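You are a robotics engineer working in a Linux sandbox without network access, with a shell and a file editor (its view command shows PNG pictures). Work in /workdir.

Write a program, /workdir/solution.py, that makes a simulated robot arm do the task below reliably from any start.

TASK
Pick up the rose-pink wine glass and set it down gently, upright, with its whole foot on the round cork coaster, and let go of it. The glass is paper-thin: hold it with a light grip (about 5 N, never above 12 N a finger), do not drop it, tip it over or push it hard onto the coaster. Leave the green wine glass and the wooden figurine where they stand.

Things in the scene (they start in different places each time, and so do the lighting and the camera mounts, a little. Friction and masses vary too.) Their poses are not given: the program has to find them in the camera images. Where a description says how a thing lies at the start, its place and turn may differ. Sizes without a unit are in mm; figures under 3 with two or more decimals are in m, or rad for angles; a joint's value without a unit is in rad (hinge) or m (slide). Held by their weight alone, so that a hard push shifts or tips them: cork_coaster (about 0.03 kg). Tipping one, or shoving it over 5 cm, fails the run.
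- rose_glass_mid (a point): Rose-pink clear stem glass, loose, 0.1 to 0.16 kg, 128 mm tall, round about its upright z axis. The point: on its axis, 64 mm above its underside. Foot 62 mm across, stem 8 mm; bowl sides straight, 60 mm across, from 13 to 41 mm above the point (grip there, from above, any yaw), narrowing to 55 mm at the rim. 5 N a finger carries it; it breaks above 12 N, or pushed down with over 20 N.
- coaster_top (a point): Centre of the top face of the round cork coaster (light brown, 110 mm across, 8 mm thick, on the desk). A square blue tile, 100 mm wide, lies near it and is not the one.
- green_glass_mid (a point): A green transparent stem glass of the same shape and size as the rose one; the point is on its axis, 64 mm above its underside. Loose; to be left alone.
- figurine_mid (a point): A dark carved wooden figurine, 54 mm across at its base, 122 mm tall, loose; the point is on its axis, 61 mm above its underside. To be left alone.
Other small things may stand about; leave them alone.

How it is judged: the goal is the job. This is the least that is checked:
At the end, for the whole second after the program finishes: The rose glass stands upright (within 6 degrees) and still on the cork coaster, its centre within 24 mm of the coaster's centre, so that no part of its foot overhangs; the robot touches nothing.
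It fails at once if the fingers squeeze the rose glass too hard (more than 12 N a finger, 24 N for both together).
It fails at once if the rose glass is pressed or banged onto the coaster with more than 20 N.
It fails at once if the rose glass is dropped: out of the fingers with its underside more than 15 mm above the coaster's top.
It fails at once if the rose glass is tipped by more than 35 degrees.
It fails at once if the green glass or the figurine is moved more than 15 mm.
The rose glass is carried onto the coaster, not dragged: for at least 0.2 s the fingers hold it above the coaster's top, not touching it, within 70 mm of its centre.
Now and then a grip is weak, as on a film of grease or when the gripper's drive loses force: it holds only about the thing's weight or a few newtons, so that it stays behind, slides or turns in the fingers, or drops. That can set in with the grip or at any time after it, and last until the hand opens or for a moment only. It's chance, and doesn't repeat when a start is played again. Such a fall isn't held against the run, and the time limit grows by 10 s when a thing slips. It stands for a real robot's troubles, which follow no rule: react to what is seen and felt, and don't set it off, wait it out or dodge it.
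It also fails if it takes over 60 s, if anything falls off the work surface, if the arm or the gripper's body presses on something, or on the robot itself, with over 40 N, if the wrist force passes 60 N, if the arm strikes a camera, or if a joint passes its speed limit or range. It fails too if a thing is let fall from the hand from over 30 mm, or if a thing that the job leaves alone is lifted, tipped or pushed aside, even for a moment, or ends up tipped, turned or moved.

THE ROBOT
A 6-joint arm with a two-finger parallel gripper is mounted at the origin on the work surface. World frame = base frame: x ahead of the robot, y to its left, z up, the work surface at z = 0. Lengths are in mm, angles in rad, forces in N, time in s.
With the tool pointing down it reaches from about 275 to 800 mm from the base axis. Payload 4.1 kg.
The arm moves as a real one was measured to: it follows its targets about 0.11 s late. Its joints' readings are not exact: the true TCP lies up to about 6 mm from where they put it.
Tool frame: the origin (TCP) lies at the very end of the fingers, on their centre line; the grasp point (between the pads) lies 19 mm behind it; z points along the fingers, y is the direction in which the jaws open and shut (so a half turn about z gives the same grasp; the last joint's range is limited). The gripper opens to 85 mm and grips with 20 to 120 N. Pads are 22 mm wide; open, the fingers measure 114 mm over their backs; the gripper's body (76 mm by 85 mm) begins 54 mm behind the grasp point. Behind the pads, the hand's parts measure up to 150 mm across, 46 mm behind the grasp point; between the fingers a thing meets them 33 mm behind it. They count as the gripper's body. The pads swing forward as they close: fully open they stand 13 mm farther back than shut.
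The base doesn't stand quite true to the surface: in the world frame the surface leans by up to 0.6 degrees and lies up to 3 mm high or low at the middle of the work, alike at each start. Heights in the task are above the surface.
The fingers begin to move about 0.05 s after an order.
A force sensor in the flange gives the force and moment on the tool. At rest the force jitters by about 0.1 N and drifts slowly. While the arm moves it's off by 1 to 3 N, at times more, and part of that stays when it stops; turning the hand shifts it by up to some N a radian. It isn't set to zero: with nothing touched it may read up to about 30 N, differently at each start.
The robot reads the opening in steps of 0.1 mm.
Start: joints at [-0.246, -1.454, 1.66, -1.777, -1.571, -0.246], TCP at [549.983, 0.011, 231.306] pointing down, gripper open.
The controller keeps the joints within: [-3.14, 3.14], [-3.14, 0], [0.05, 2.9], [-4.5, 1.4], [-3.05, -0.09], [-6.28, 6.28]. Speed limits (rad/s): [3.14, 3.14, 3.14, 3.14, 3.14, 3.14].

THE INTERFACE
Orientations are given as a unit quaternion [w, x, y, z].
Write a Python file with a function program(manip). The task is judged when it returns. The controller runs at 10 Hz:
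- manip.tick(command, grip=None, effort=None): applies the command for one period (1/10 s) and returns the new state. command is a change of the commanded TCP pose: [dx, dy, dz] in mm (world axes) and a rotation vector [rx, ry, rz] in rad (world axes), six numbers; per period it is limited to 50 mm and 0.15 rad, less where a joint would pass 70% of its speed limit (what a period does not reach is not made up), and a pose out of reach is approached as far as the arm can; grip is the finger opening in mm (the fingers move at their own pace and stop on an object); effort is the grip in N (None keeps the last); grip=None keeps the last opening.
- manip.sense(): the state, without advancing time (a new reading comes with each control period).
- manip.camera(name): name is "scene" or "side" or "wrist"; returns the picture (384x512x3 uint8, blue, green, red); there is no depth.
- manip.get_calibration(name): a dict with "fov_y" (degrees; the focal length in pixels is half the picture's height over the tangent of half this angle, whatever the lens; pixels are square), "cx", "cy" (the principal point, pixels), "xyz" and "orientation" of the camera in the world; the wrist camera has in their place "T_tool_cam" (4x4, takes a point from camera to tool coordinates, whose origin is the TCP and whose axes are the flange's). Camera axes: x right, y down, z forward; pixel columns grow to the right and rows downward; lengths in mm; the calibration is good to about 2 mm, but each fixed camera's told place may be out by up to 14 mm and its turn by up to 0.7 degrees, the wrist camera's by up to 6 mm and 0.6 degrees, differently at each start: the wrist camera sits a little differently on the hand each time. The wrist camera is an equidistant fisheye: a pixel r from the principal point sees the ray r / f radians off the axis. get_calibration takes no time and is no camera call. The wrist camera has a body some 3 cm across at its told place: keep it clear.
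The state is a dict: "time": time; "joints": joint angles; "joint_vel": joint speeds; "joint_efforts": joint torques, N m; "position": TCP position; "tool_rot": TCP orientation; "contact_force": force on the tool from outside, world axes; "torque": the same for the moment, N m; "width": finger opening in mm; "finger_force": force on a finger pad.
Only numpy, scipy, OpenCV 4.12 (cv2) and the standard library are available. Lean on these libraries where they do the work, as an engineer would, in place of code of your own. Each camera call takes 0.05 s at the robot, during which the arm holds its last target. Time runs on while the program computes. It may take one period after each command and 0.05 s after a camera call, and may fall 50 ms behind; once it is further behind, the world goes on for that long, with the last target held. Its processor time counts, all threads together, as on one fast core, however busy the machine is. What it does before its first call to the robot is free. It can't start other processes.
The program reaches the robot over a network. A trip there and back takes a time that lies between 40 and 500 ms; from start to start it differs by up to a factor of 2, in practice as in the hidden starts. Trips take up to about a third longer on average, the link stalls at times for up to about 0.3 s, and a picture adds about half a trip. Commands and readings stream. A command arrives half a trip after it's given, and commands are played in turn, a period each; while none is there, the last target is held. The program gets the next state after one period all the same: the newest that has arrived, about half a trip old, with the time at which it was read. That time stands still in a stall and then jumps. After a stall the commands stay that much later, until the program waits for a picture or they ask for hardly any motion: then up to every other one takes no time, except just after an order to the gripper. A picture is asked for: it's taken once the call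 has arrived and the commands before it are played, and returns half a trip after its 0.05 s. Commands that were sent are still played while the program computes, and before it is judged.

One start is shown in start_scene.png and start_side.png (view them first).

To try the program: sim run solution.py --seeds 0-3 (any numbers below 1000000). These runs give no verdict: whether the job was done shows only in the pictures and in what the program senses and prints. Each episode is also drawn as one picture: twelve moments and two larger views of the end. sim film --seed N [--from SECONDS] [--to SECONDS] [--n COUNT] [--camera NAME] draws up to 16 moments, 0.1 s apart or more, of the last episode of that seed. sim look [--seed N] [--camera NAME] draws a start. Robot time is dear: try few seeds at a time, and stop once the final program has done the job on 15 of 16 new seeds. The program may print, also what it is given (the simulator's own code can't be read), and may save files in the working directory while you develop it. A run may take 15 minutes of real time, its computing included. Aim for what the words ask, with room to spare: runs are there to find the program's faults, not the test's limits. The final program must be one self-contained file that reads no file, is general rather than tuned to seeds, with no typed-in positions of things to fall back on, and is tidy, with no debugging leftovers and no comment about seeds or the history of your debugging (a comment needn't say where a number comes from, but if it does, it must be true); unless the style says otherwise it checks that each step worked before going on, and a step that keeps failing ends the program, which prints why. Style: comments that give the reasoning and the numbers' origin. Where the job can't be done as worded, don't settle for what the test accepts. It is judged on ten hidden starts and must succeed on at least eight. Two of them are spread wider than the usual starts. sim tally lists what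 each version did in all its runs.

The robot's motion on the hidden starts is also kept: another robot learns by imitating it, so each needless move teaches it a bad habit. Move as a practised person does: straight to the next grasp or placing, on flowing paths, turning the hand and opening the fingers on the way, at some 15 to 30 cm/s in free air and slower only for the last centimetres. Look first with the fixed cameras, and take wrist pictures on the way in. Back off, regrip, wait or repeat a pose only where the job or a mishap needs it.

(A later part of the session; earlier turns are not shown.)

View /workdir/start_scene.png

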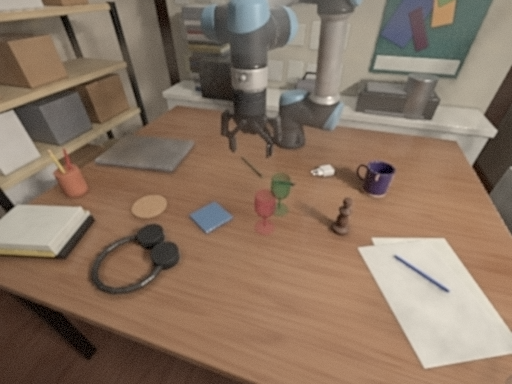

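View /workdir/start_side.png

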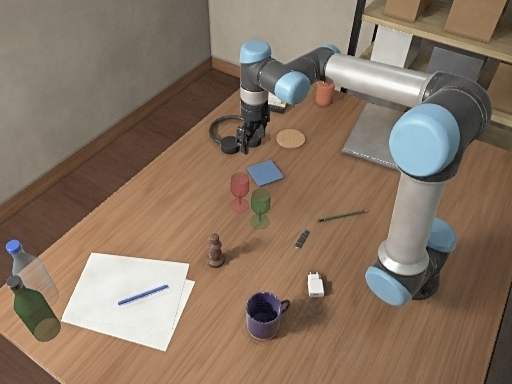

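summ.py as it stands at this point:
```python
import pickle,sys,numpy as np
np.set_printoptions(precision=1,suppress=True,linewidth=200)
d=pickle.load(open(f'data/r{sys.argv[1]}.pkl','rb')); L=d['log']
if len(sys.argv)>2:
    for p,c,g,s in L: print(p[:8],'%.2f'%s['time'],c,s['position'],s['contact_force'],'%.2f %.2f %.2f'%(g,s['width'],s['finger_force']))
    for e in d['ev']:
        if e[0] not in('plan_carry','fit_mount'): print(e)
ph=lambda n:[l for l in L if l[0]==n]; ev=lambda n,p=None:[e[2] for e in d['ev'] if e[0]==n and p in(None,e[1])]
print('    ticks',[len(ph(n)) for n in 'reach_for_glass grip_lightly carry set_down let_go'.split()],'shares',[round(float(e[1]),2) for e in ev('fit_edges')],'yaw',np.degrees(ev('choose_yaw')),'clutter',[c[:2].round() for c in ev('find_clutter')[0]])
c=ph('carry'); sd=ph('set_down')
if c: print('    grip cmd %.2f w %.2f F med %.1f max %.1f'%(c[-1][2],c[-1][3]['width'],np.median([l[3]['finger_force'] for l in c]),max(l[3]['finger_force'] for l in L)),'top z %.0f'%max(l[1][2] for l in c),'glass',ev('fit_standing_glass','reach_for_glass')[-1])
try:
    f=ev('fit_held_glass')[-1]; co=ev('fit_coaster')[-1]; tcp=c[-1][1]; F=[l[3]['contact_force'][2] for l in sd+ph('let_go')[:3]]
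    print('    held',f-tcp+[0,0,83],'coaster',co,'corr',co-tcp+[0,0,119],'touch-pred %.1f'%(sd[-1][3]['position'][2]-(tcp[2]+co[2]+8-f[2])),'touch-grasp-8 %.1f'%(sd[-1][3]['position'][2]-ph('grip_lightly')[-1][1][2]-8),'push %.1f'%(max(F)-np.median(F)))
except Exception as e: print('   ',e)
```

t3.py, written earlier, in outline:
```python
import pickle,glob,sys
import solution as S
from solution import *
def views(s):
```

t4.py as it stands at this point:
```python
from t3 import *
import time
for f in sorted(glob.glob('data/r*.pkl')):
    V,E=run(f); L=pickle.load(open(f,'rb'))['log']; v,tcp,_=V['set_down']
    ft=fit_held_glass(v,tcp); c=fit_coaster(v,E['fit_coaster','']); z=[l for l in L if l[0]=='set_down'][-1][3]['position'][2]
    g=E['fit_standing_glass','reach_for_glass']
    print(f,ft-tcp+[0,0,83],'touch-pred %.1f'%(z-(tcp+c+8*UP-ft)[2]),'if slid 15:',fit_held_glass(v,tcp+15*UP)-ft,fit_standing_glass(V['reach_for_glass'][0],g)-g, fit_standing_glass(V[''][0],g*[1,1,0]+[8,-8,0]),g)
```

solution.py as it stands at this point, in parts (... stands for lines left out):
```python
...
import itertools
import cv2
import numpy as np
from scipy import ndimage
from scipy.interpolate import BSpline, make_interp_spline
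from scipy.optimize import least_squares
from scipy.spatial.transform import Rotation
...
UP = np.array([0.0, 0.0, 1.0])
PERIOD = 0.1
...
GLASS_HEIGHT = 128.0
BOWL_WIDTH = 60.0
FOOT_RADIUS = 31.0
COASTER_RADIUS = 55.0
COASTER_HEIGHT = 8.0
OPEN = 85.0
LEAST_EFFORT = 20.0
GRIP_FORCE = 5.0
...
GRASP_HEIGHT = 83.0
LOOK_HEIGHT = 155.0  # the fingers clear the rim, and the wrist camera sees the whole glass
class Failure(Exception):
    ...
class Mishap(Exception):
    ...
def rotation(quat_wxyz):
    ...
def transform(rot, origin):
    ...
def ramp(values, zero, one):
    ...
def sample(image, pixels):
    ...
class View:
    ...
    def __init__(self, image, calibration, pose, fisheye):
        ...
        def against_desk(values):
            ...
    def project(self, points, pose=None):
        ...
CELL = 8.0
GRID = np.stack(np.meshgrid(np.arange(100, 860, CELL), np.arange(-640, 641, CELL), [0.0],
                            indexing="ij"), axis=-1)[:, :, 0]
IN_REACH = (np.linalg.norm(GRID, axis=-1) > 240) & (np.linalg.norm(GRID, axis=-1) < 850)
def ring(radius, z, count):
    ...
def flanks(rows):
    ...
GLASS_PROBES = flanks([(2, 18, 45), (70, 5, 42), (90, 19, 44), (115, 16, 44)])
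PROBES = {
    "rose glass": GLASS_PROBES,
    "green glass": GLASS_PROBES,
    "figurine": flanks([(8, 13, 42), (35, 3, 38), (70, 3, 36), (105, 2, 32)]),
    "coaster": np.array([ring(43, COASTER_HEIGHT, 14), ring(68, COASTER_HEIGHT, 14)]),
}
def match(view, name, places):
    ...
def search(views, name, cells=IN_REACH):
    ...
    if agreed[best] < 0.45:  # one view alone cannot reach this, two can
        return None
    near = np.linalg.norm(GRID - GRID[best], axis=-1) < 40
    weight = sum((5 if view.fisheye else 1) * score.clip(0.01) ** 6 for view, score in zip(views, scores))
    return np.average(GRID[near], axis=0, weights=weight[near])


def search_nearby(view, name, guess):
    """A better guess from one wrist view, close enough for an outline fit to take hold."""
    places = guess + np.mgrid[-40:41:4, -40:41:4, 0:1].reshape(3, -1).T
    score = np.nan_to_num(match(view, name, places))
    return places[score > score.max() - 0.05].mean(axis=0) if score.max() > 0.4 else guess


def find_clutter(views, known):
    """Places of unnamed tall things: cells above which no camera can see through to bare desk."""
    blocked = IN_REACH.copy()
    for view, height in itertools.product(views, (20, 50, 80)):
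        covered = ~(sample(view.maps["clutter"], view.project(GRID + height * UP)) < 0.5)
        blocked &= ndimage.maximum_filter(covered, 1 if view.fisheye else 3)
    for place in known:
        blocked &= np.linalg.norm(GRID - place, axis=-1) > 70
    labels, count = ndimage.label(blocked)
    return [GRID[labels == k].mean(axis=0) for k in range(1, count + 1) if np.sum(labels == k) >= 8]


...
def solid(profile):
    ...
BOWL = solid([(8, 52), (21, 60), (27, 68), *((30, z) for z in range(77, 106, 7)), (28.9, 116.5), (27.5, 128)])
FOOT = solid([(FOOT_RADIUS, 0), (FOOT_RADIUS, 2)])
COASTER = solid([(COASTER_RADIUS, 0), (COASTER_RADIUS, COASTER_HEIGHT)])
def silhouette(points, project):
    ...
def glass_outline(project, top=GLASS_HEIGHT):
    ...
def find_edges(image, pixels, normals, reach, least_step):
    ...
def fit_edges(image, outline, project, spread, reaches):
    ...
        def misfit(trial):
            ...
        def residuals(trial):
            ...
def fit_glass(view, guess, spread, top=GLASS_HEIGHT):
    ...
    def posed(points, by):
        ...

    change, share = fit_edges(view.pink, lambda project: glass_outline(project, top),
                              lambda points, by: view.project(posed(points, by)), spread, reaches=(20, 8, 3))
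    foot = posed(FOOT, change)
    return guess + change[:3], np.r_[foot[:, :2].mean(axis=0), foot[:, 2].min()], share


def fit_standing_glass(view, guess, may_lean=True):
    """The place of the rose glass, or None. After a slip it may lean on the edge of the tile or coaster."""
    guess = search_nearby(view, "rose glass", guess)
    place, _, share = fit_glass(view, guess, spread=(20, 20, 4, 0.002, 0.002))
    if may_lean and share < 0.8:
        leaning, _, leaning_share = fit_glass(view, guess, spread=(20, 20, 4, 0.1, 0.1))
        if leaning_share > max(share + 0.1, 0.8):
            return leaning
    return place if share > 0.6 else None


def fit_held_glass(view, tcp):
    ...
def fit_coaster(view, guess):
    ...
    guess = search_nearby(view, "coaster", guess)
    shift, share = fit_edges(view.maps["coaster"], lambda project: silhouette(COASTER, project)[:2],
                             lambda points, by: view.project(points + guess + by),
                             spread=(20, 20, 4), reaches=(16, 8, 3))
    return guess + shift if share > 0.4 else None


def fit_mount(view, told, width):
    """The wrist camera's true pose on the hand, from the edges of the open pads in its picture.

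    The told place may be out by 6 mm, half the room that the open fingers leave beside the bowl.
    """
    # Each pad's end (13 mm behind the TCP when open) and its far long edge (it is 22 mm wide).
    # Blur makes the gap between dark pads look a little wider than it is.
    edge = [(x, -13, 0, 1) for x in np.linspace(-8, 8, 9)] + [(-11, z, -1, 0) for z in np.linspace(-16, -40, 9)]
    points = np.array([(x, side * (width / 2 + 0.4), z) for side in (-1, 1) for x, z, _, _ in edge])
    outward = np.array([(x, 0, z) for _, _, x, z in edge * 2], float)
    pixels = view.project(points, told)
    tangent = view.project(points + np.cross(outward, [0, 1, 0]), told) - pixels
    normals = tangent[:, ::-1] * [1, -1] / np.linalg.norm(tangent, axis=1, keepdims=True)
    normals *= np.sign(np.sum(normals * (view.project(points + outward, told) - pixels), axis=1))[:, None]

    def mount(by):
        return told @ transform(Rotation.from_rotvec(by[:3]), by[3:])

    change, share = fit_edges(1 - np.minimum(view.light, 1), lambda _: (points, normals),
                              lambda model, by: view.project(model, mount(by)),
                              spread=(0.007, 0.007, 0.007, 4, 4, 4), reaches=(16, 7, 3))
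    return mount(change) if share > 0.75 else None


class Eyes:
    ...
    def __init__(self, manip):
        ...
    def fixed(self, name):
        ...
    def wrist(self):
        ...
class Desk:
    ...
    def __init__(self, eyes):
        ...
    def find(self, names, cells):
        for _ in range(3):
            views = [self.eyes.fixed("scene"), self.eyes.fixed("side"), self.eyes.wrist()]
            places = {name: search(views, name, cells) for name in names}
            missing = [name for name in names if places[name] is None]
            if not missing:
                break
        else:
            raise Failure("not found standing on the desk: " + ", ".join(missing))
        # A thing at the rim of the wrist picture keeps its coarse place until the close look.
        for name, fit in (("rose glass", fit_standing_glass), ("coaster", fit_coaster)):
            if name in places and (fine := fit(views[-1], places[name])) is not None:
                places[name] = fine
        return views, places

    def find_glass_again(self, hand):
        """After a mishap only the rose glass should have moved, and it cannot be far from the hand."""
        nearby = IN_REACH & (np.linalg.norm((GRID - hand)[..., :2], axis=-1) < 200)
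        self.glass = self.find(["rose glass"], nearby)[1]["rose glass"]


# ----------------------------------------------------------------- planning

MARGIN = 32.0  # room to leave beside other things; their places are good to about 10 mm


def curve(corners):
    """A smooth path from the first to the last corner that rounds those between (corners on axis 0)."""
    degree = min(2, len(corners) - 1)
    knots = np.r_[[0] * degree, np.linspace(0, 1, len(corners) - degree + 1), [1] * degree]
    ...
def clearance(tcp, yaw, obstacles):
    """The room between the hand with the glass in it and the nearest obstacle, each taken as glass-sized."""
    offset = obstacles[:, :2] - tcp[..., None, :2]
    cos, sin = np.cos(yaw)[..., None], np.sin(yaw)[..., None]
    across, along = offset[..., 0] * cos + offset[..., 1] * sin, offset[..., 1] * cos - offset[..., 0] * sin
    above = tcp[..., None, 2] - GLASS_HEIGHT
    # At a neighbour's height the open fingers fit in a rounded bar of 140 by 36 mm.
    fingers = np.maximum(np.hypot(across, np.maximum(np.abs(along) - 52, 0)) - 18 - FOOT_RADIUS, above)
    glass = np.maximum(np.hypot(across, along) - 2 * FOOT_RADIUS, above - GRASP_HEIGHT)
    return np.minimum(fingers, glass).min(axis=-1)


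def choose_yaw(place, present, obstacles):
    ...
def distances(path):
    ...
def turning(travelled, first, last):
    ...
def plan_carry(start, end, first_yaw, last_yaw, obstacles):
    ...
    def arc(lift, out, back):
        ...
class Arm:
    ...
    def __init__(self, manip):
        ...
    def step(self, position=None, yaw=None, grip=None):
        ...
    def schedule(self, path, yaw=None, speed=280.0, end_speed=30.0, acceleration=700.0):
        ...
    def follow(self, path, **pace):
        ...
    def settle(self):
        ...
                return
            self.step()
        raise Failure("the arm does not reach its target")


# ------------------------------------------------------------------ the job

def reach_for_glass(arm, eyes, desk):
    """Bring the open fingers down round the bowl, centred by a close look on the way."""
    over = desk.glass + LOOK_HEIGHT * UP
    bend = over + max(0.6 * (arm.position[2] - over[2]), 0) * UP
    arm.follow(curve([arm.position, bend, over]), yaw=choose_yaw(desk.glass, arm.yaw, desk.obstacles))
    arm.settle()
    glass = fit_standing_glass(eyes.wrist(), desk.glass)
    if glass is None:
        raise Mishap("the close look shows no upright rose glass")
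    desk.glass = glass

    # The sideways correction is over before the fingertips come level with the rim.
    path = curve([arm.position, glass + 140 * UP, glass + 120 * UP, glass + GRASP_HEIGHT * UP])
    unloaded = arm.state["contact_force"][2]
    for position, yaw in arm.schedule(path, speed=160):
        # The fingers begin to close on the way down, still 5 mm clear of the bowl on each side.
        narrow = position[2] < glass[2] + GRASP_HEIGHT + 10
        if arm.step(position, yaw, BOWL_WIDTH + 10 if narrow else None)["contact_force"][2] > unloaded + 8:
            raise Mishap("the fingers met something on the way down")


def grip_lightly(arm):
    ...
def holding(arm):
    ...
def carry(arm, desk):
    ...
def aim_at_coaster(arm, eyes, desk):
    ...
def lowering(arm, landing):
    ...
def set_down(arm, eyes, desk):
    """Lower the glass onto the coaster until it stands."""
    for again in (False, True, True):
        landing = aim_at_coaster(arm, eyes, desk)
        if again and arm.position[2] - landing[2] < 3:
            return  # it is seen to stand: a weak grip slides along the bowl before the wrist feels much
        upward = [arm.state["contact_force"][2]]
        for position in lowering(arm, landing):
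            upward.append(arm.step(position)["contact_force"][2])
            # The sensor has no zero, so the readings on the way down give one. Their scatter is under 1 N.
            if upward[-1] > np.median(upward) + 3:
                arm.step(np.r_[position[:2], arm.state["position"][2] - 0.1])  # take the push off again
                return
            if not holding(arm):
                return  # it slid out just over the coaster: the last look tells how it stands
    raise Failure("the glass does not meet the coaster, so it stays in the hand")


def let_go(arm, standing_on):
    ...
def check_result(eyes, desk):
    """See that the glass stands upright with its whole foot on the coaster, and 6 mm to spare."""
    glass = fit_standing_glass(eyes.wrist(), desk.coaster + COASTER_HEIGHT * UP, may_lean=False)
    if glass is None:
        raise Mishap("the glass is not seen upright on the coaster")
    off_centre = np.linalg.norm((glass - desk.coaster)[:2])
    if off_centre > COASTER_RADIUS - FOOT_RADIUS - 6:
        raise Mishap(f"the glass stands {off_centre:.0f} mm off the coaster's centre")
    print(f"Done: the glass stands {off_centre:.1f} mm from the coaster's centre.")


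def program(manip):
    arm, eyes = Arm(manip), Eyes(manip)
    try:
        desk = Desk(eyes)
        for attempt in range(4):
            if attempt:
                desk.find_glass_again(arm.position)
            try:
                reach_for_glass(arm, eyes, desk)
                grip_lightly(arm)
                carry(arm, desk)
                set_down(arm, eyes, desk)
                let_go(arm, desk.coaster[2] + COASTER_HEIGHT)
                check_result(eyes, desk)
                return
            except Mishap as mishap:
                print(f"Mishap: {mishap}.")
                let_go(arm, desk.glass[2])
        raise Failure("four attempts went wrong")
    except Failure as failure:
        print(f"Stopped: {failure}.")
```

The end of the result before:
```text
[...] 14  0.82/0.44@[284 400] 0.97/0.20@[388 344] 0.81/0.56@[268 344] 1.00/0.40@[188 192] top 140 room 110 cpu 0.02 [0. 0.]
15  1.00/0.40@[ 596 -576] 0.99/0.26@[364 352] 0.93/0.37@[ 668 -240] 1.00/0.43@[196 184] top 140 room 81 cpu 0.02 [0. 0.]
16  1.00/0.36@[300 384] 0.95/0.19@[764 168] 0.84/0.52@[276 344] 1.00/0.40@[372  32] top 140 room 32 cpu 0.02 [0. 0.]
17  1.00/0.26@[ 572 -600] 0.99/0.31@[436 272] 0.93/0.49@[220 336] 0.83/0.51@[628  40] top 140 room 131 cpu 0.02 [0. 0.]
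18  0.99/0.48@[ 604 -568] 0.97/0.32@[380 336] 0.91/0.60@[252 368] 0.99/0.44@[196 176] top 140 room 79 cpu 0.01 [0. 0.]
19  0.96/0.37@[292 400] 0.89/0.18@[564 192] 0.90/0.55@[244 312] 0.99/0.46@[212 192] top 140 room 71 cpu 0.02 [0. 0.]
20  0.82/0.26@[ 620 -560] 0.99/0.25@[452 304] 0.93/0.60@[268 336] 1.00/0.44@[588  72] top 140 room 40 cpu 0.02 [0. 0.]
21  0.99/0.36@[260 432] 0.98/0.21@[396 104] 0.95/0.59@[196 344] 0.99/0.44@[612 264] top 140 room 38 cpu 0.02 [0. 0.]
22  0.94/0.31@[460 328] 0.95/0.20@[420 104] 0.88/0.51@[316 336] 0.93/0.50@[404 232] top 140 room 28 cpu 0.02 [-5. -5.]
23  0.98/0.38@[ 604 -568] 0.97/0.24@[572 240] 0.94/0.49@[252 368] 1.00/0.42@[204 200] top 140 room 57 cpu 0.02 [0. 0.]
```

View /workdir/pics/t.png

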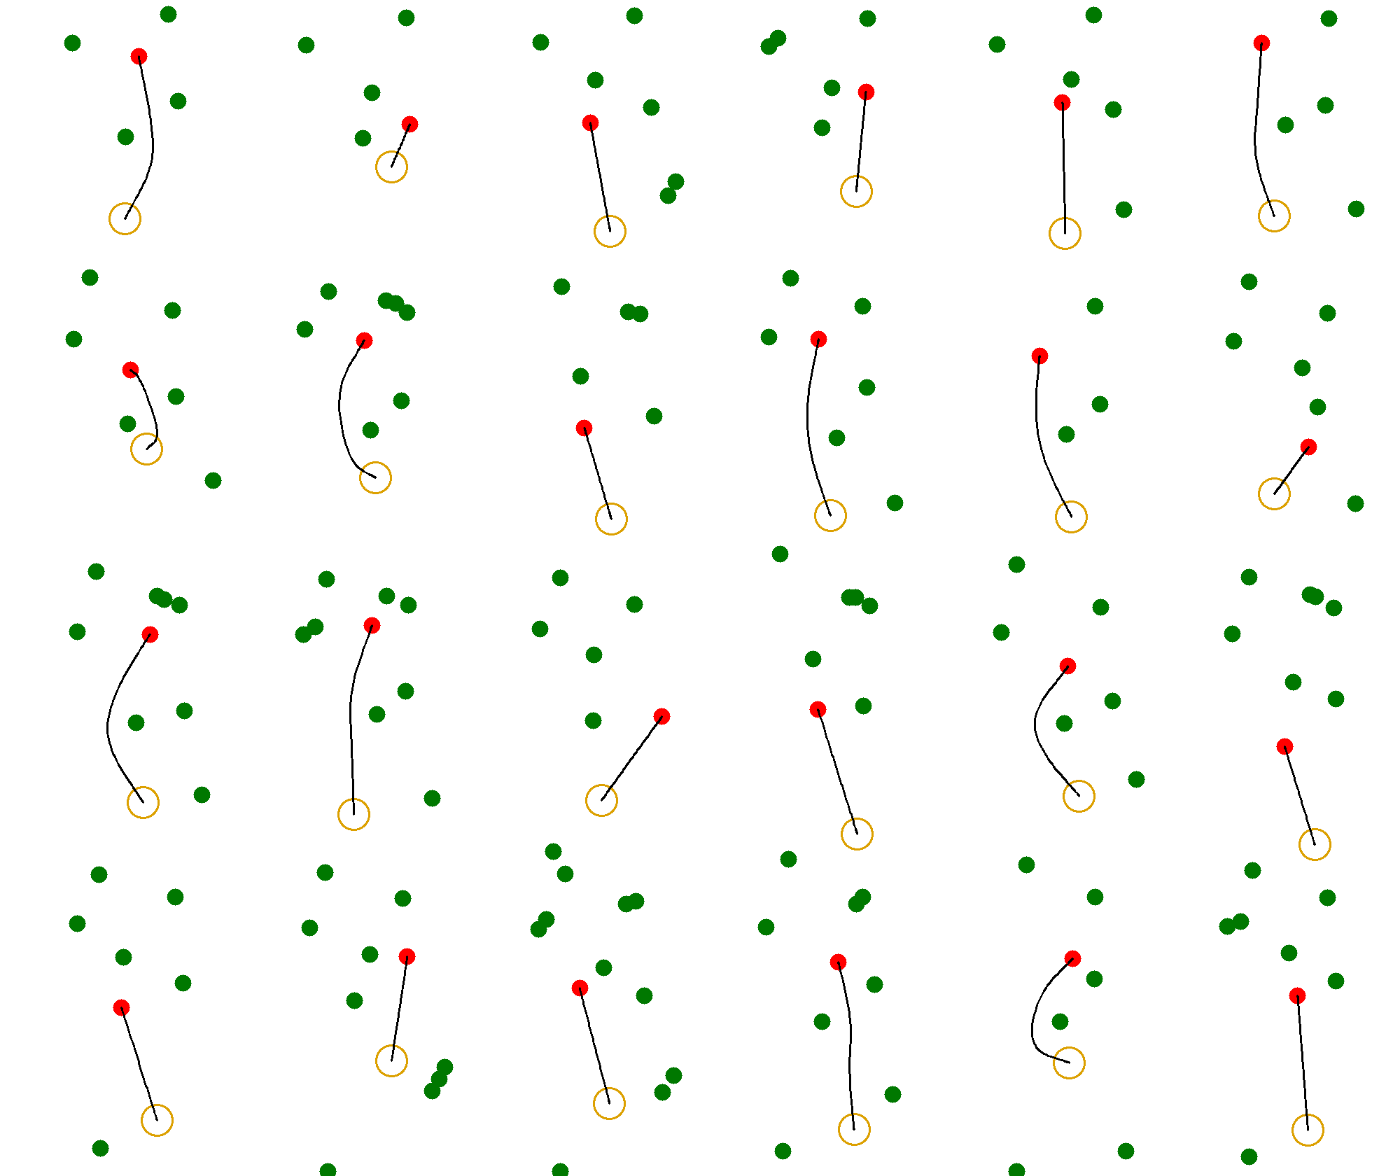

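```bash
cd /workdir; cat > inj.sh <<'E'
# seed phase tick duration opening
cat solution.py harness.txt > fault.py
cat >> fault.py <<F
_t=_Rec.tick
def _tick(s,c,grip=None,effort=None):
    if not hasattr(s,'k'): s.k=None; s.done=False
    if s.k is None and s.phase=='$2' and sum(l[0]=='$2' for l in s.log)>=$3: s.k=0; s.keep=s.g
    if s.k is not None and not s.done:
        if grip is not None: s.done=True
        elif s.k<$4: grip=$5
        else: grip=s.keep; s.done=True
        s.k+=1
    return _t(s,c,grip,effort)
_Rec.tick=_tick
F
echo "== $@"; sim run fault.py --seeds $1 | grep -v -e '^1 run' -e printed; mv data/last.pkl data/rf$1.pkl; python3 summ.py f$1
E
(bash inj.sh 10 carry 0 999 60.1; bash inj.sh 12 carry 12 999 60.1; bash inj.sh 15 carry 10 999 59.91;  bash inj.sh 16 carry 12 1 59.94) | sed 's/clutter.*//; s/(forces.*limit)//'
```

```text
== 10 carry 0 999 60.1
seed 10: ran (37.74 s, 0.28 s of it while the program computed)
  peaks : {'wrist_N': 8.17, 'joint_speed': 0.2}
    Mishap: the glass slipped out of the fingers.
    Mishap: the glass is not seen upright on the coaster.
    Mishap: the glass is not seen upright on the coaster.
    Mishap: the glass is not seen upright on the coaster.
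    Stopped: four attempts went wrong.
seed 10 drawn, picture: /workdir/pics/film_45_10.png
    ticks [62, 42, 75, 89, 49] shares [1.0, 1.0, 1.0, 1.0, 1.0, 1.0, 0.98, 0.72, 0.19, 0.99, 0.19, 0.81, 1.0, 0.72, 0.2, 0.97, 0.21, 0.83, 1.0, 0.72, 0.2] yaw [0. 0. 0. 0. 0. 0. 0. 0.] 
    grip cmd 59.72 w 59.84 F med 4.7 max 5.3 top z 151 glass [ 529.9 -281.2   13.2]
    held [ 1.9  0.  -1.8] coaster [ 531.8 -281.8    6.1] corr [ 0.   0.  -4.1] touch-pred -2.5 touch-grasp-8 -7.9 push 8.1
== 12 carry 12 999 60.1
seed 12: ran (19.56 s, 0.31 s of it while the program computed)
  peaks : {'wrist_N': 8.93, 'joint_speed': 0.21}
    Mishap: the glass slipped out of the fingers.
    Done: the glass stands 0.7 mm from the coaster's centre.
seed 12 drawn, picture: /workdir/pics/film_46_12.png
    ticks [46, 18, 48, 28, 20] shares [1.0, 0.57, 0.59, 1.0, 1.0, 0.99, 1.0, 1.0, 0.7, 0.99] yaw [0. 0. 0. 0.] 
    grip cmd 59.71 w 59.74 F med 4.6 max 5.3 top z 141 glass [442.3 207.9   3. ]
    held [-0.   0.4  0.2] coaster [ 508.1 -242.5    6.7] corr [2.1 1.  6.7] touch-pred -2.4 touch-grasp-8 1.1 push 9.1
== 15 carry 10 999 59.91
seed 15: ran (12.63 s, 0.26 s of it while the program computed)
  peaks : {'wrist_N': 4.19, 'joint_speed': 0.2}
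    Done: the glass stands 1.3 mm from the coaster's centre.
seed 15 drawn, picture: /workdir/pics/film_47_15.png
    ticks [21, 11, 31, 25, 14] shares [1.0, 0.86, 1.0, 0.99, 1.0, 0.72, 0.97] yaw [0. 0.] 
    grip cmd 59.91 w 59.95 F med 1.5 max 4.5 top z 140 glass [446.8  85.7   2.2]
    held [0.4 0.1 1.2] coaster [ 589.6 -360.3    5.9] corr [2.1 8.8 6.7] touch-pred -1.0 touch-grasp-8 1.5 push 5.0
== 16 carry 12 1 59.94
seed 16: ran (12.77 s, 0.26 s of it while the program computed)
  peaks : {'wrist_N': 6.18, 'joint_speed': 0.21}
    Done: the glass stands 1.0 mm from the coaster's centre.
seed 16 drawn, picture: /workdir/pics/film_48_16.png
    ticks [25, 9, 33, 24, 12] shares [1.0, 1.0, 1.0, 1.0, 1.0, 0.72, 0.99] yaw [0. 0.] 
    grip cmd 59.72 w 59.84 F med 4.4 max 4.9 top z 140 glass [513.6 243.3   2.5]
    held [ 0.5 -0.1  1.4] coaster [ 555.8 -216.8    5.4] corr [1.4 3.9 6. ] touch-pred -0.6 touch-grasp-8 1.0 push 7.3
```

```bash
cd /workdir; cat > t6.py <<'E'
from t3 import *
V,E=run('data/rf10.pkl'); v,tcp,im=V['check_result']; g=E['fit_coaster','set_down']+8*UP
print(g,search_nearby(v,'rose glass',g),fit_glass(v,g,(20,20,4,.002,.002)))
places = g + np.mgrid[-40:41:8, -40:41:8, 0:1].reshape(3, -1).T
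print((match(v,'rose glass',places).reshape(11,11)*10))
f=lambda m:cv2.cvtColor(np.uint8(np.clip(m,0,1)*255),8)
cv2.imwrite('pics/t.png',np.hstack([im,f((v.pink+.4)/1.4),f(v.maps['rose glass'])]))
E
python3 t6.py
```

View /workdir/pics/t.png

```text
[ 531.8 -281.8   14.1] [ 507.8 -275.8   14.1] (array([ 531.2, -281.3,   10.5]), array([ 531.3, -281.4,   10.5]), np.float64(0.9861111111111112))
[[-1.8  0.6  1.3  3.8  3.2  3.4  3.2  2.5  1.8  2.3 -0.9]
 [-0.5  0.7  2.   3.9  5.3  4.3  4.1  2.4  3.1  2.6  0.3]
 [-0.7  1.4  3.4  3.6  4.7  9.1  9.2  6.   3.6  1.  -0.2]
 [-1.5  0.4  1.   1.   4.5  7.8  7.5  3.2  2.7  3.2 -0.3]
 [-0.1  1.4  1.  -0.3  5.4  7.4  7.3  2.1 -0.8  0.9  0.6]
 [-0.3  1.2  1.5  0.6  7.8  7.4  7.7 -1.8 -0.6 -0.2  0.3]
 [ 0.5  0.6  1.2  1.1  7.   7.9  7.4 -0.8  0.2 -0.3  0. ]
 [-0.4 -0.4 -0.2  4.9  5.8  7.5  5.4 -0.1 -0.5 -0.9 -0. ]
 [-0.9 -1.  -0.3  4.6  6.6  6.4  4.9 -0.2 -1.  -1.3 -1.4]
 [-3.  -0.6  0.   3.   2.7  3.7  4.2 -0.3 -1.2 -0.2 -3.7]
 [-4.  -2.5  1.7  2.   1.1  2.   2.9 -1.5 -1.2 -3.5 -2.5]]
```

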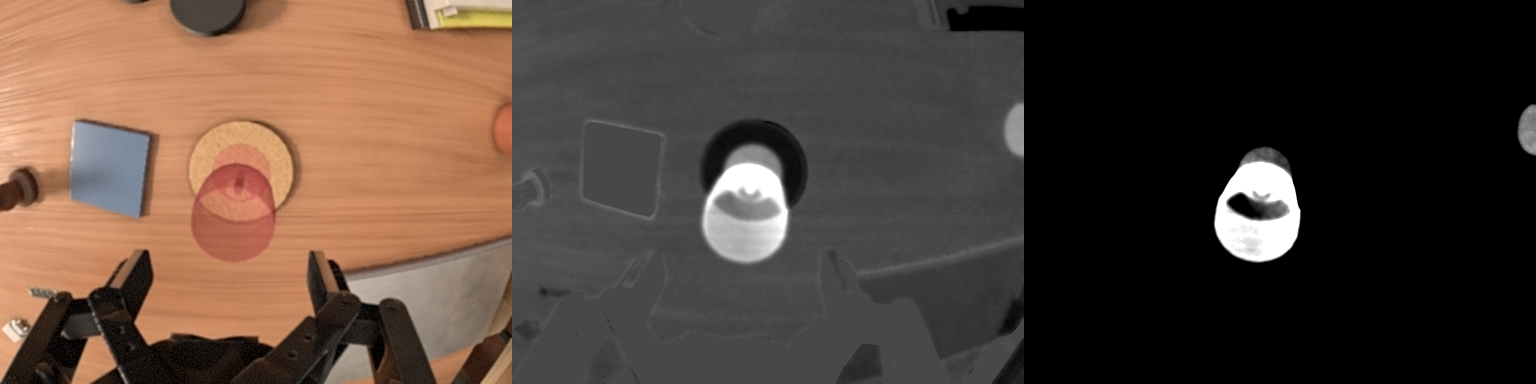

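```bash
cd /workdir; python3 - <<'E'
s=open('solution.py').read()
def rep(a,b):
    global s
    assert s.count(a)==1,a
    s=s.replace(a,b)
def block(a,b,new):
    global s
    i=s.index(a); j=s.index(b,i)
    s=s[:i]+new+s[j:]
block('def search_nearby','def find_clutter','')
block('def fit_standing_glass','def fit_mount','''def best_fit(fit, guess, good):
    """Fit from the guess and, until a `good` share of the outline fits, from places round it."""
    results = []
    for start in (guess, *(guess + ring(24, 0, 6))):
        results.append(fit(start))
        if results[-1][-1] > good:
            break
    return max(results, key=lambda result: result[-1])


def fit_standing_glass(view, guess, may_lean=False):
    """The place of the rose glass, or None. After a slip it may lean on the edge of the tile or coaster."""
    def fit(lean):
        return best_fit(lambda start: fit_glass(view, start, spread=(20, 20, 4, lean, lean)), guess, good=0.75)

    place, _, share = fit(0.002)
    if may_lean and share < 0.75:
        leaning, _, leaning_share = fit(0.1)
        if leaning_share > 0.85:
            return leaning
    return place if share > 0.6 else None


def fit_held_glass(view, tcp):
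    """The underside of the glass in the fingers, or None.

    The pads fix it sideways, but it may have slid down or swung about them. They hide the upper bowl.
    """
    _, foot, share = fit_glass(view, tcp - GRASP_HEIGHT * UP, spread=(1.5, 1.5, 10, 0.05, 0.05), top=85)
    return foot if share > 0.5 else None


def fit_coaster(view, guess):
    """The centre of the coaster's underside, or None. A held glass hides about a third of its outline."""
    def fit(start):
        shift, share = fit_edges(view.maps["coaster"], lambda project: silhouette(COASTER, project)[:2],
                                 lambda points, by: view.project(points + start + by),
                                 spread=(20, 20, 4), reaches=(20, 8, 3))
        return start + shift, share

    place, share = best_fit(fit, guess, good=0.6)
    return place if share > 0.45 else None


''')
rep("fit_standing_glass(eyes.wrist(), desk.glass)","fit_standing_glass(eyes.wrist(), desk.glass, may_lean=True)")
rep("COASTER_HEIGHT * UP, may_lean=False)","COASTER_HEIGHT * UP)")
rep('''    for place in known:
''','''    # The named things block cells too; and a patch of under 8 cells (25 mm across) is a chance overlap.
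    for place in known:
''')
open('solution.py','w').write(s)
E
cat > t7.py <<'E'
from t3 import *
import collections
C=collections.Counter()
for f in sorted(glob.glob('data/r*.pkl')):
    V,E=run(f); c=E['fit_coaster','set_down']
    for n,fn,v,g in (('glass',fit_standing_glass,'reach_for_glass',E['fit_standing_glass','reach_for_glass']),('coaster',fit_coaster,'set_down',c),('final',fit_standing_glass,'check_result',c+8*UP)):
      for r in (0,15,30):
        for o in ring(r,0,5 if r else 1):
            p=fn(V[v][0],g+o); k='none' if p is None else bool(np.linalg.norm((p-g)[:2])<2.5); C[n,r,k]+=1
            if k is not True: print(f,n,o,None if p is None else p-g)
print(C)
E
OPENBLAS_NUM_THREADS=1 python3 t7.py
(bash inj.sh 10 carry 0 999 60.1; bash inj.sh 18 carry 14 1 60.0;  bash inj.sh 19 set_down 3 999 60.1) | sed 's/clutter.*//; s/(forces.*limit)//'
```

```text
Counter({('glass', 15, True): 100, ('glass', 30, True): 100, ('coaster', 15, True): 100, ('coaster', 30, True): 100, ('final', 15, True): 100, ('final', 30, True): 100, ('glass', 0, True): 20, ('coaster', 0, True): 20, ('final', 0, True): 20})
== 10 carry 0 999 60.1
seed 10: ran (18.48 s, 0.28 s of it while the program computed)
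  peaks : {'wrist_N': 7.21, 'joint_speed': 0.2}
    Mishap: the glass slipped out of the fingers.
    Done: the glass stands 1.0 mm from the coaster's centre.
seed 10 drawn, picture: /workdir/pics/film_49_10.png
    ticks [38, 18, 47, 25, 21] shares [1.0, 1.0, 1.0, 0.99, 1.0, 1.0, 0.98, 0.72, 0.99] yaw [0. 0. 0. 0.] 
    grip cmd 59.71 w 59.74 F med 4.7 max 5.2 top z 140 glass [415.6 299.2   2.1]
    held [0.2 0.5 0.7] coaster [ 531.7 -281.9    5.6] corr [1.8 3.8 6.5] touch-pred -1.5 touch-grasp-8 1.3 push 6.4
== 18 carry 14 1 60.0
seed 18: ran (19.02 s, 0.28 s of it while the program computed)
  peaks : {'wrist_N': 6.81, 'joint_speed': 0.21}
    Mishap: the glass slipped out of the fingers.
    Done: the glass stands 0.4 mm from the coaster's centre.
seed 18 drawn, picture: /workdir/pics/film_50_18.png
    ticks [38, 24, 41, 25, 24] shares [1.0, 0.95, 1.0, 1.0, 0.91, 1.0, 1.0, 0.74, 0.99] yaw [0. 0. 0. 0.] 
    grip cmd 59.73 w 59.84 F med 4.3 max 4.9 top z 142 glass [ 516.3 -185.1    4.2]
    held [-0.  -0.1  0.1] coaster [ 566.3 -325.4    5.7] corr [2.1 6.8 4.6] touch-pred -0.8 touch-grasp-8 0.6 push 7.9
== 19 set_down 3 999 60.1
seed 19: ran (11.02 s, 0.3 s of it while the program computed)
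  peaks : {'wrist_N': 2.27, 'joint_speed': 0.14}
    Done: the glass stands 0.4 mm from the coaster's centre.
seed 19 drawn, picture: /workdir/pics/film_51_19.png
    ticks [26, 9, 26, 10, 12] shares [0.92, 0.72, 0.73, 0.72, 0.72, 0.72, 0.73, 0.72, 1.0, 0.99, 1.0, 0.72, 0.97] yaw [0. 0.] 
    grip cmd 59.72 w 59.74 F med 4.4 max 4.4 top z 141 glass [623.7 258.7   2.6]
    held [ 0.3  0.5 -0.2] coaster [ 574.4 -117.5    4.1] corr [-0.1  0.9  4.5] touch-pred 2.5 touch-grasp-8 4.1 push 0.7
```

```bash
cd /workdir; python3 - <<'E'
s=open('solution.py').read()
def rep(a,b):
    global s
    assert s.count(a)==1,a
    s=s.replace(a,b)
rep('''    for again in (False, True, True):
        landing = aim_at_coaster(arm, eyes, desk)
        if again and arm.position[2] - landing[2] < 3:
            return  # it is seen to stand: a weak grip slides along the bowl before the wrist feels much
''','''    for attempt in range(4):
        landing = aim_at_coaster(arm, eyes, desk)
        if attempt and arm.position[2] - landing[2] < 3:
            return
''')
rep('''    """Lower the glass onto the coaster until it stands."""''','''    """Lower the glass onto the coaster until it stands.

    A touch at the expected height settles it. A touch too early (a slide, or a sensor glitch) or none
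    at all (a weak grip slides along the bowl before the wrist feels much) is decided by a new picture.
    """''')
rep('''# take the push off again
                return
''','''# take the push off again
                if arm.position[2] - landing[2] < 4:
                    return
                break
''')
rep(" Their scatter is under 1 N."," They scatter by about 1 N.")
rep("their places are good to about 10 mm","twice what a coarse place tends to be out by")
rep("the open fingers fit in a rounded bar of 140 by 36 mm.","the open fingers (114 mm over their backs, wider above) count as a 140 by 36 mm bar.")
open('solution.py','w').write(s)
E
awk 'length>120{print FILENAME": "FNR}' solution.py; sim run solution.py --seeds 100-107 | sed 's/(forces.*limit)//' | grep -v printed
```

```text
seed 100: ran (12.52 s, 0.31 s of it while the program computed)
  peaks : {'wrist_N': 7.25, 'joint_speed': 0.2}
    Done: the glass stands 0.8 mm from the coaster's centre.
seed 101: ran (13.79 s, 0.3 s of it while the program computed)
  peaks : {'wrist_N': 6.1, 'joint_speed': 0.16}
    Done: the glass stands 1.0 mm from the coaster's centre.
seed 102: ran (12.41 s, 0.28 s of it while the program computed)
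  peaks : {'wrist_N': 7.81, 'joint_speed': 0.22}
    Done: the glass stands 0.9 mm from the coaster's centre.
seed 103: ran (13.67 s, 0.29 s of it while the program computed)
  peaks : {'wrist_N': 6.31, 'joint_speed': 0.23}
    Done: the glass stands 0.9 mm from the coaster's centre.
seed 104: ran (11.23 s, 0.23 s of it while the program computed)
  peaks : {'wrist_N': 7.85, 'joint_speed': 0.15}
    Done: the glass stands 0.9 mm from the coaster's centre.
seed 105: ran (10.86 s, 0.28 s of it while the program computed)
  peaks : {'wrist_N': 8.66, 'joint_speed': 0.15}
    Done: the glass stands 0.8 mm from the coaster's centre.
seed 106: ran (13.45 s, 0.28 s of it while the program computed)
  peaks : {'wrist_N': 10.3, 'joint_speed': 0.2}
    Done: the glass stands 0.6 mm from the coaster's centre.
seed 107: ran (14.47 s, 0.24 s of it while the program computed)
  peaks : {'wrist_N': 4.1, 'joint_speed': 0.32}
    Done: the glass stands 0.3 mm from the coaster's centre.
seed 100 drawn, picture: /workdir/pics/film_59_100.png
seed 101 drawn, picture: /workdir/pics/film_59_101.png
seed 102 drawn, picture: /workdir/pics/film_59_102.png
seed 103 drawn, picture: /workdir/pics/film_59_103.png
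seed 104 drawn, picture: /workdir/pics/film_59_104.png
seed 105 drawn, picture: /workdir/pics/film_59_105.png
seed 106 drawn, picture: /workdir/pics/film_59_106.png
seed 107 drawn, picture: /workdir/pics/film_59_107.png
8 run
```

```bash
cd /workdir; sim run solution.py --seeds 108-115 | sed 's/(forces.*limit)//' | grep -v -e printed -e drawn
cat > ends.py <<'E'
import cv2,glob,numpy as np
T=[]
for s in range(100,116):
    im=cv2.imread(glob.glob(f'pics/film_*_{s}.png')[0])
    a,b=[cv2.resize(x[60:170,60:260],(360,198),interpolation=cv2.INTER_CUBIC) for x in (im[:225,:300],im[450:675,900:])]
    t=np.hstack([a,b,cv2.resize(im[760:1040,720:1000],(198,198))]); cv2.putText(t,str(s),(3,190),0,.6,(0,255,255),2); T.append(t)
cv2.imwrite('pics/t.png',np.hstack([np.vstack(T[:8]),np.vstack(T[8:])]))
E
python3 ends.py; sim tally
```

View /workdir/pics/t.png

```text
seed 108: ran (14.37 s, 0.32 s of it while the program computed)
  peaks : {'wrist_N': 8.01, 'joint_speed': 0.22}
    Done: the glass stands 0.7 mm from the coaster's centre.
seed 109: ran (15.04 s, 0.33 s of it while the program computed)
  peaks : {'wrist_N': 6.42, 'joint_speed': 0.2}
    Done: the glass stands 0.7 mm from the coaster's centre.
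seed 110: ran (12.66 s, 0.28 s of it while the program computed)
  peaks : {'wrist_N': 11.87, 'joint_speed': 0.19}
    Done: the glass stands 0.6 mm from the coaster's centre.
seed 111: ran (13.86 s, 0.28 s of it while the program computed)
  peaks : {'wrist_N': 6.78, 'joint_speed': 0.22}
    Done: the glass stands 0.8 mm from the coaster's centre.
seed 112: ran (11.83 s, 0.24 s of it while the program computed)
  peaks : {'wrist_N': 8.08, 'joint_speed': 0.45}
    Done: the glass stands 0.9 mm from the coaster's centre.
seed 113: ran (12.45 s, 0.22 s of it while the program computed)
  peaks : {'wrist_N': 8.11, 'joint_speed': 0.15}
    Done: the glass stands 1.0 mm from the coaster's centre.
seed 114: ran (11.45 s, 0.23 s of it while the program computed)
  peaks : {'wrist_N': 9.91, 'joint_speed': 0.16}
    Done: the glass stands 2.8 mm from the coaster's centre.
seed 115: ran (11.79 s, 0.25 s of it while the program computed)
  peaks : {'wrist_N': 8.07, 'joint_speed': 0.17}
    Done: the glass stands 0.6 mm from the coaster's centre.
8 run
versions 1-2: 26 runs
version 3, g.py: 1 runs, on seeds 0; peak wrist force 0 N, highest fall 0 mm, largest shift of a thing to be left alone 0 mm
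version 4, e1.py: 1 runs, on seeds 1; peak wrist force 20 N, highest fall 0 mm, largest shift of a thing to be left alone 0 mm
version 5, dev.py: 4 runs, on seeds 0,2-4; peak wrist force 8 N, highest fall 0 mm, largest shift of a thing to be left alone 0 mm
version 6, dev.py: 12 runs, on seeds 5-9,11,13-14,17,20,22-23; peak wrist force 10 N, highest fall 0 mm, largest shift of a thing to be left alone 0 mm
version 7, fault.py: 1 runs, on seeds 10; peak wrist force 8 N, highest fall 0 mm, largest shift of a thing to be left alone 0 mm
version 8, fault.py: 1 runs, on seeds 12; peak wrist force 9 N, highest fall 27 mm, largest shift of a thing to be left alone 0 mm
version 9, fault.py: 1 runs, on seeds 15; peak wrist force 4 N, highest fall 0 mm, largest shift of a thing to be left alone 0 mm
version 10, fault.py: 1 runs, on seeds 16; peak wrist force 6 N, highest fall 0 mm, largest shift of a thing to be left alone 0 mm
version 11, fault.py: 1 runs, on seeds 10; peak wrist force 7 N, highest fall 0 mm, largest shift of a thing to be left alone 0 mm
version 12, fault.py: 1 runs, on seeds 18; peak wrist force 7 N, highest fall 29 mm, largest shift of a thing to be left alone 0 mm
version 13, fault.py: 1 runs, on seeds 19; peak wrist force 2 N, highest fall 1 mm, largest shift of a thing to be left alone 0 mm
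version 14, solution.py as it stands: 16 runs, on seeds 100-115; peak wrist force 12 N, highest fall 0 mm, largest shift of a thing to be left alone 0 mm
```

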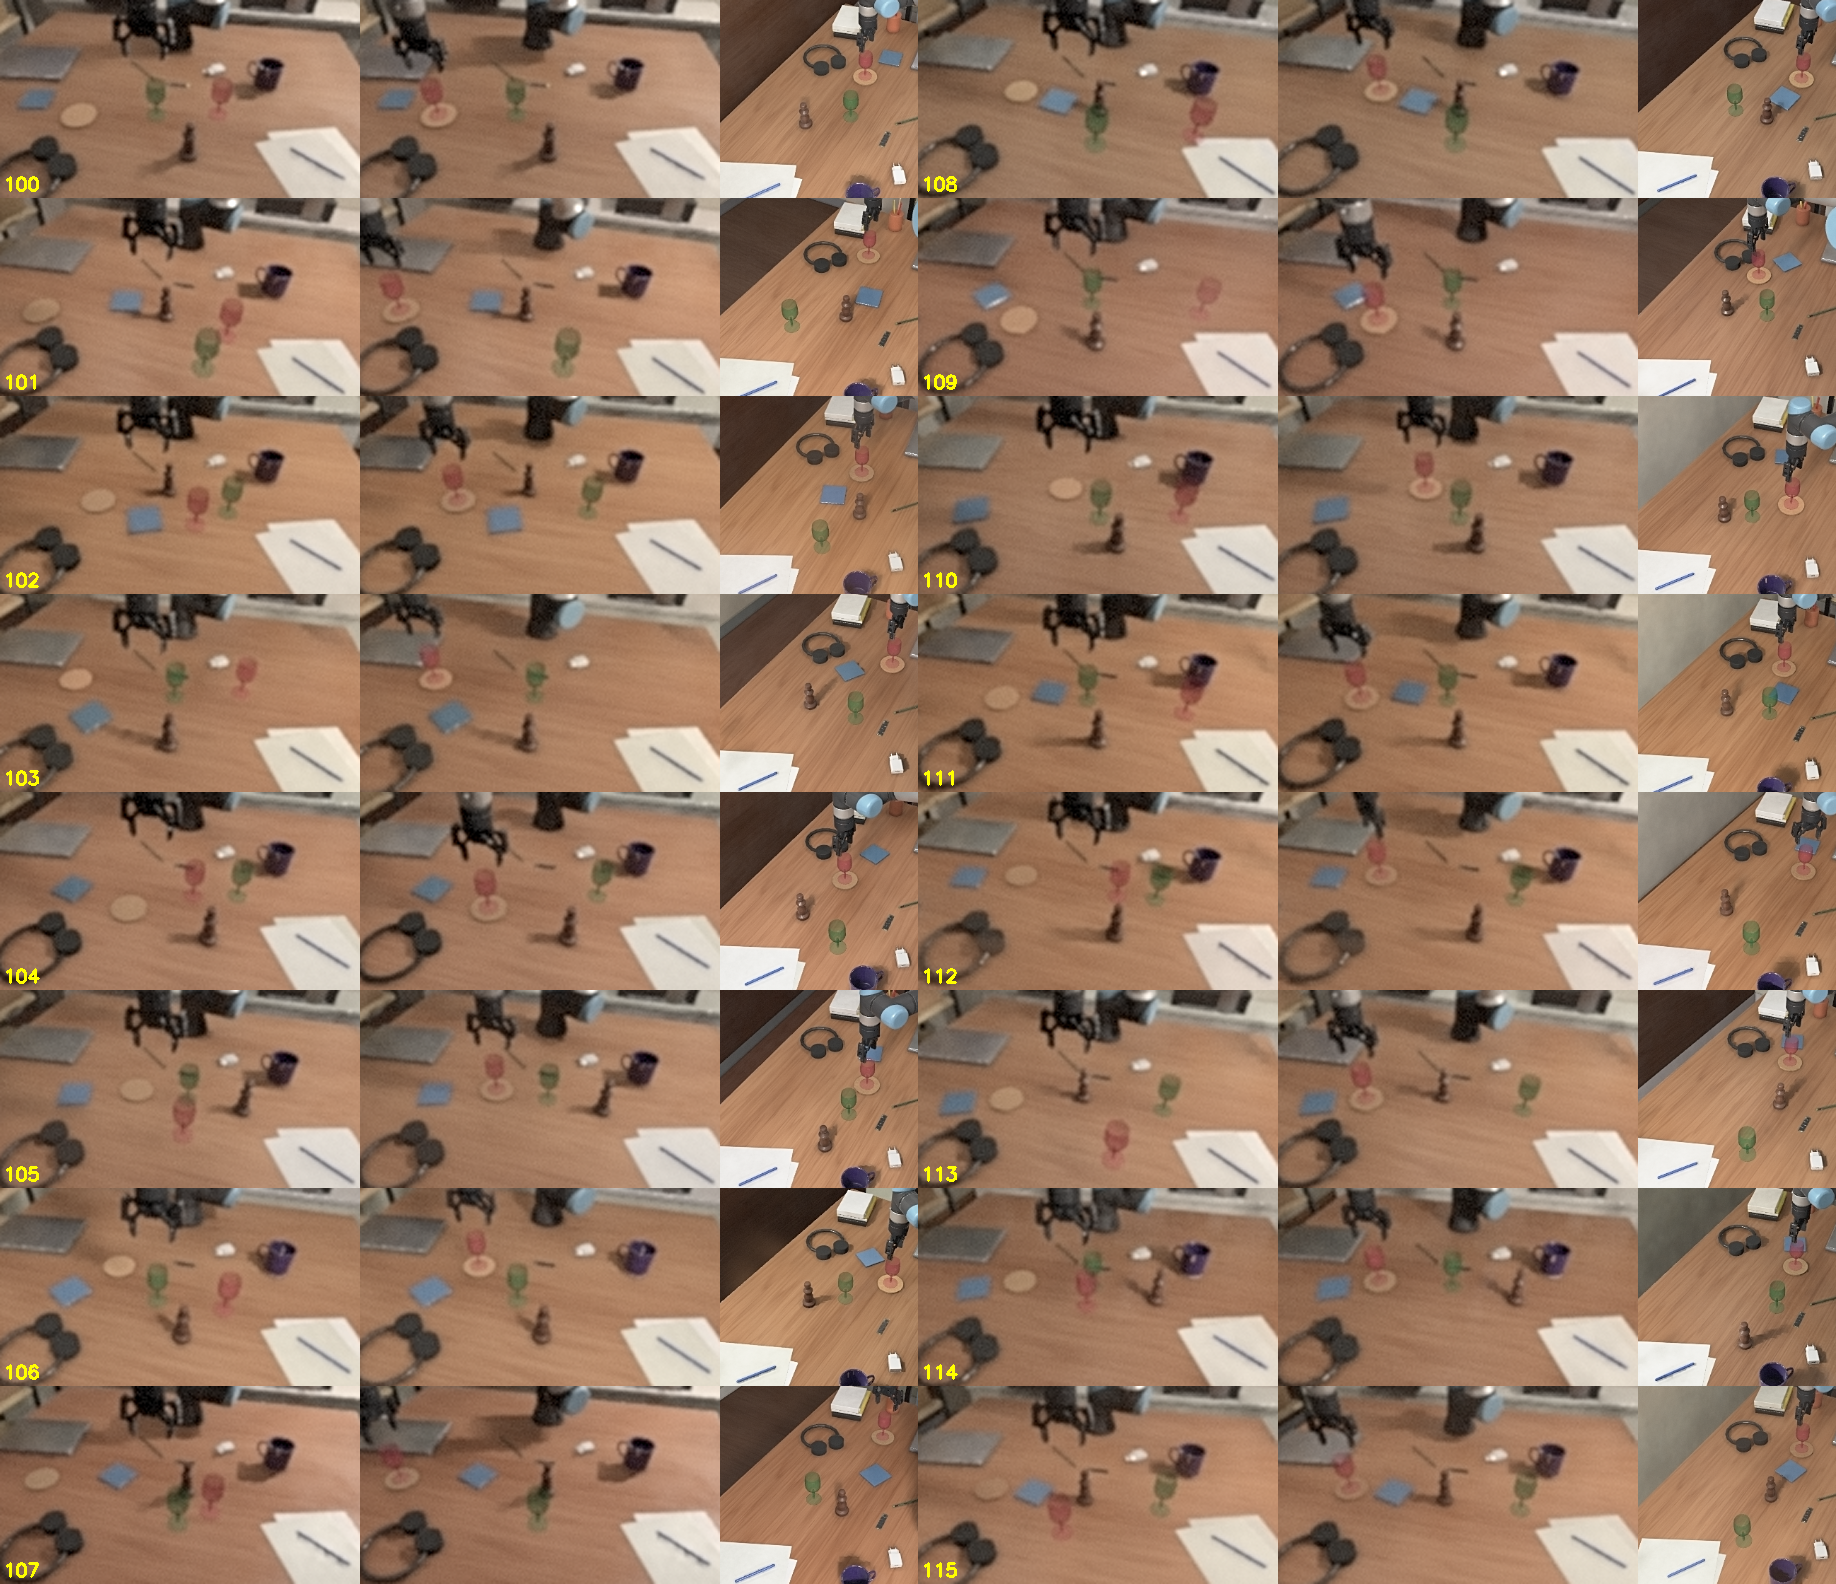

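```bash
cd /workdir; grep -n -i -E 'seed|dbg|pickle|open\(|imwrite|search_nearby|confirm_hold' solution.py; wc -l solution.py; sed -n '/- the job/,$p' solution.py; sim tally | tail -1
```

```text
669 solution.py
# ------------------------------------------------------------------ the job

def reach_for_glass(arm, eyes, desk):
    """Bring the open fingers down round the bowl, centred by a close look on the way."""
    over = desk.glass + LOOK_HEIGHT * UP
    bend = over + max(0.6 * (arm.position[2] - over[2]), 0) * UP
    arm.follow(curve([arm.position, bend, over]), yaw=choose_yaw(desk.glass, arm.yaw, desk.obstacles))
    arm.settle()
    glass = fit_standing_glass(eyes.wrist(), desk.glass, may_lean=True)
    if glass is None:
        raise Mishap("the close look shows no upright rose glass")
    desk.glass = glass

    # The sideways correction is over before the fingertips come level with the rim.
    path = curve([arm.position, glass + 140 * UP, glass + 120 * UP, glass + GRASP_HEIGHT * UP])
    unloaded = arm.state["contact_force"][2]
    for position, yaw in arm.schedule(path, speed=160):
        # The fingers begin to close on the way down, still 5 mm clear of the bowl on each side.
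        narrow = position[2] < glass[2] + GRASP_HEIGHT + 10
        if arm.step(position, yaw, BOWL_WIDTH + 10 if narrow else None)["contact_force"][2] > unloaded + 8:
            raise Mishap("the fingers met something on the way down")


def grip_lightly(arm):
    """Close until each finger presses with about 5 N.

    The least effort, 20 N, would break the glass, so the force is set through the opening. Measured on
    the bowl, it rises by 20 N a mm of commanded opening and by 30 N a mm of read opening. Each order is
    worked out from one reading of opening and force alone, so late readings or a faltering drive cannot
    add up to a harder squeeze.
    """
    # The fingers slow down as they near the bowl, so an off-centre glass is nudged and not struck.
    for opening in BOWL_WIDTH + np.array([4, 1.5, 0.6, 0.15]):
        arm.step(grip=opening)
    for _ in range(40):
        width, force = arm.state["width"], arm.state["finger_force"]
        if force > GRIP_FORCE - 1:
            return
        if width < BOWL_WIDTH - 2:
            raise Mishap("the bowl is not between the fingers")
        touching = width + force / 30 - 0.03  # at first touch the reading lies about 0.03 above the order
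        opening = min(opening, touching - GRIP_FORCE / 20)
        arm.step(grip=opening)
    raise Mishap("the grip does not build up")


def holding(arm):
    """Whether the glass is still in the fingers; in doubt the arm halts and feels again.

    The bowl narrows upwards, so a glass that stays behind or slides some 17 mm leaves the pads without
    force. 0.2 N a finger cannot carry its weight of 1 N or more, so below that the hand may safely open.
    """
    if arm.state["finger_force"] < 0.2:
        arm.settle()
        arm.step()
    return arm.state["finger_force"] >= 0.2


def carry(arm, desk):
    """Lift the glass and bring its foot to 25 mm above the coaster, which leaves room for a slide."""
    end = np.r_[desk.coaster[:2], desk.glass[2] + COASTER_HEIGHT + 25 + GRASP_HEIGHT]
    yaw = choose_yaw(desk.coaster, arm.yaw, desk.obstacles)
    path = plan_carry(arm.position, end, arm.yaw, yaw, desk.obstacles)
    for pose in arm.schedule(path, yaw=yaw, speed=250):
        arm.step(*pose)
        if not holding(arm):
            raise Mishap("the glass slipped out of the fingers")
    arm.settle()


def aim_at_coaster(arm, eyes, desk):
    """The TCP place at which the glass will stand on the middle of the coaster.

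    Foot and coaster are measured in one picture, so that a slide in the fingers is taken into account
    and the errors of the arm and the camera mostly cancel.
    """
    for _ in range(3):
        view = eyes.wrist()
        foot, coaster = fit_held_glass(view, arm.position), fit_coaster(view, desk.coaster)
        if foot is not None and coaster is not None:
            desk.coaster = coaster
            return arm.position + coaster + COASTER_HEIGHT * UP - foot
        arm.step()
        if not holding(arm):
            raise Mishap("the glass slipped out of the fingers")
    raise Failure("the foot and the coaster cannot both be made out, so the glass stays in the hand")


def lowering(arm, landing):
    """Targets that go briskly to just above `landing`, then creep to at most 8 mm below it.

    Measured, the foot presses with about 10 N for each mm that the target lies too low. The creeping
    target keeps within 0.8 mm of the last reading, which bounds the push even if the link stalls.
    """
    above = landing + 2.5 * UP
    bend = above + 0.5 * (arm.position[2] - above[2]) * UP
    for position, _ in arm.schedule(curve([arm.position, bend, above]), speed=80, end_speed=8):
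        yield position
    for _ in range(80):
        if arm.position[2] < landing[2] - 8:
            return
        yield np.r_[landing[:2], np.clip(arm.state["position"][2] - 0.8, arm.position[2] - 0.3, arm.position[2])]


def set_down(arm, eyes, desk):
    """Lower the glass onto the coaster until it stands.

    A touch at the expected height settles it. A touch too early (a slide, or a sensor glitch) or none
    at all (a weak grip slides along the bowl before the wrist feels much) is decided by a new picture.
    """
    for attempt in range(4):
        landing = aim_at_coaster(arm, eyes, desk)
        if attempt and arm.position[2] - landing[2] < 3:
            return
        upward = [arm.state["contact_force"][2]]
        for position in lowering(arm, landing):
            upward.append(arm.step(position)["contact_force"][2])
            # The sensor has no zero, so the readings on the way down give one. They scatter by about 1 N.
            if upward[-1] > np.median(upward) + 3:
                arm.step(np.r_[position[:2], arm.state["position"][2] - 0.1])  # take the push off again
                if arm.position[2] - landing[2] < 4:
                    return
                break
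            if not holding(arm):
                return  # it slid out just over the coaster: the last look tells how it stands
    raise Failure("the glass does not meet the coaster, so it stays in the hand")


def let_go(arm, standing_on):
    """Open, and rise clear of the rim of a glass that stands at the height `standing_on`."""
    if not any(arm.step(grip=OPEN)["width"] > BOWL_WIDTH + 3 for _ in range(20)):
        raise Failure("the fingers do not open")
    rise = standing_on + LOOK_HEIGHT - arm.position[2]
    if rise > 1:
        arm.follow(curve([arm.position, arm.position + rise * UP]))
    arm.settle()


def check_result(eyes, desk):
    """See that the glass stands upright with its whole foot on the coaster, and 6 mm to spare."""
    glass = fit_standing_glass(eyes.wrist(), desk.coaster + COASTER_HEIGHT * UP)
    if glass is None:
        raise Mishap("the glass is not seen upright on the coaster")
    off_centre = np.linalg.norm((glass - desk.coaster)[:2])
    if off_centre > COASTER_RADIUS - FOOT_RADIUS - 6:
        raise Mishap(f"the glass stands {off_centre:.0f} mm off the coaster's centre")
    print(f"Done: the glass stands {off_centre:.1f} mm from the coaster's centre.")


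def program(manip):
    arm, eyes = Arm(manip), Eyes(manip)
    try:
        desk = Desk(eyes)
        for attempt in range(4):
            if attempt:
                desk.find_glass_again(arm.position)
            try:
                reach_for_glass(arm, eyes, desk)
                grip_lightly(arm)
                carry(arm, desk)
                set_down(arm, eyes, desk)
                let_go(arm, desk.coaster[2] + COASTER_HEIGHT)
                check_result(eyes, desk)
                return
            except Mishap as mishap:
                print(f"Mishap: {mishap}.")
                let_go(arm, desk.glass[2])
        raise Failure("four attempts went wrong")
    except Failure as failure:
        print(f"Stopped: {failure}.")
version 14, solution.py as it stands: 16 runs, on seeds 100-115; peak wrist force 12 N, highest fall 0 mm, largest shift of a thing to be left alone 0 mm
```

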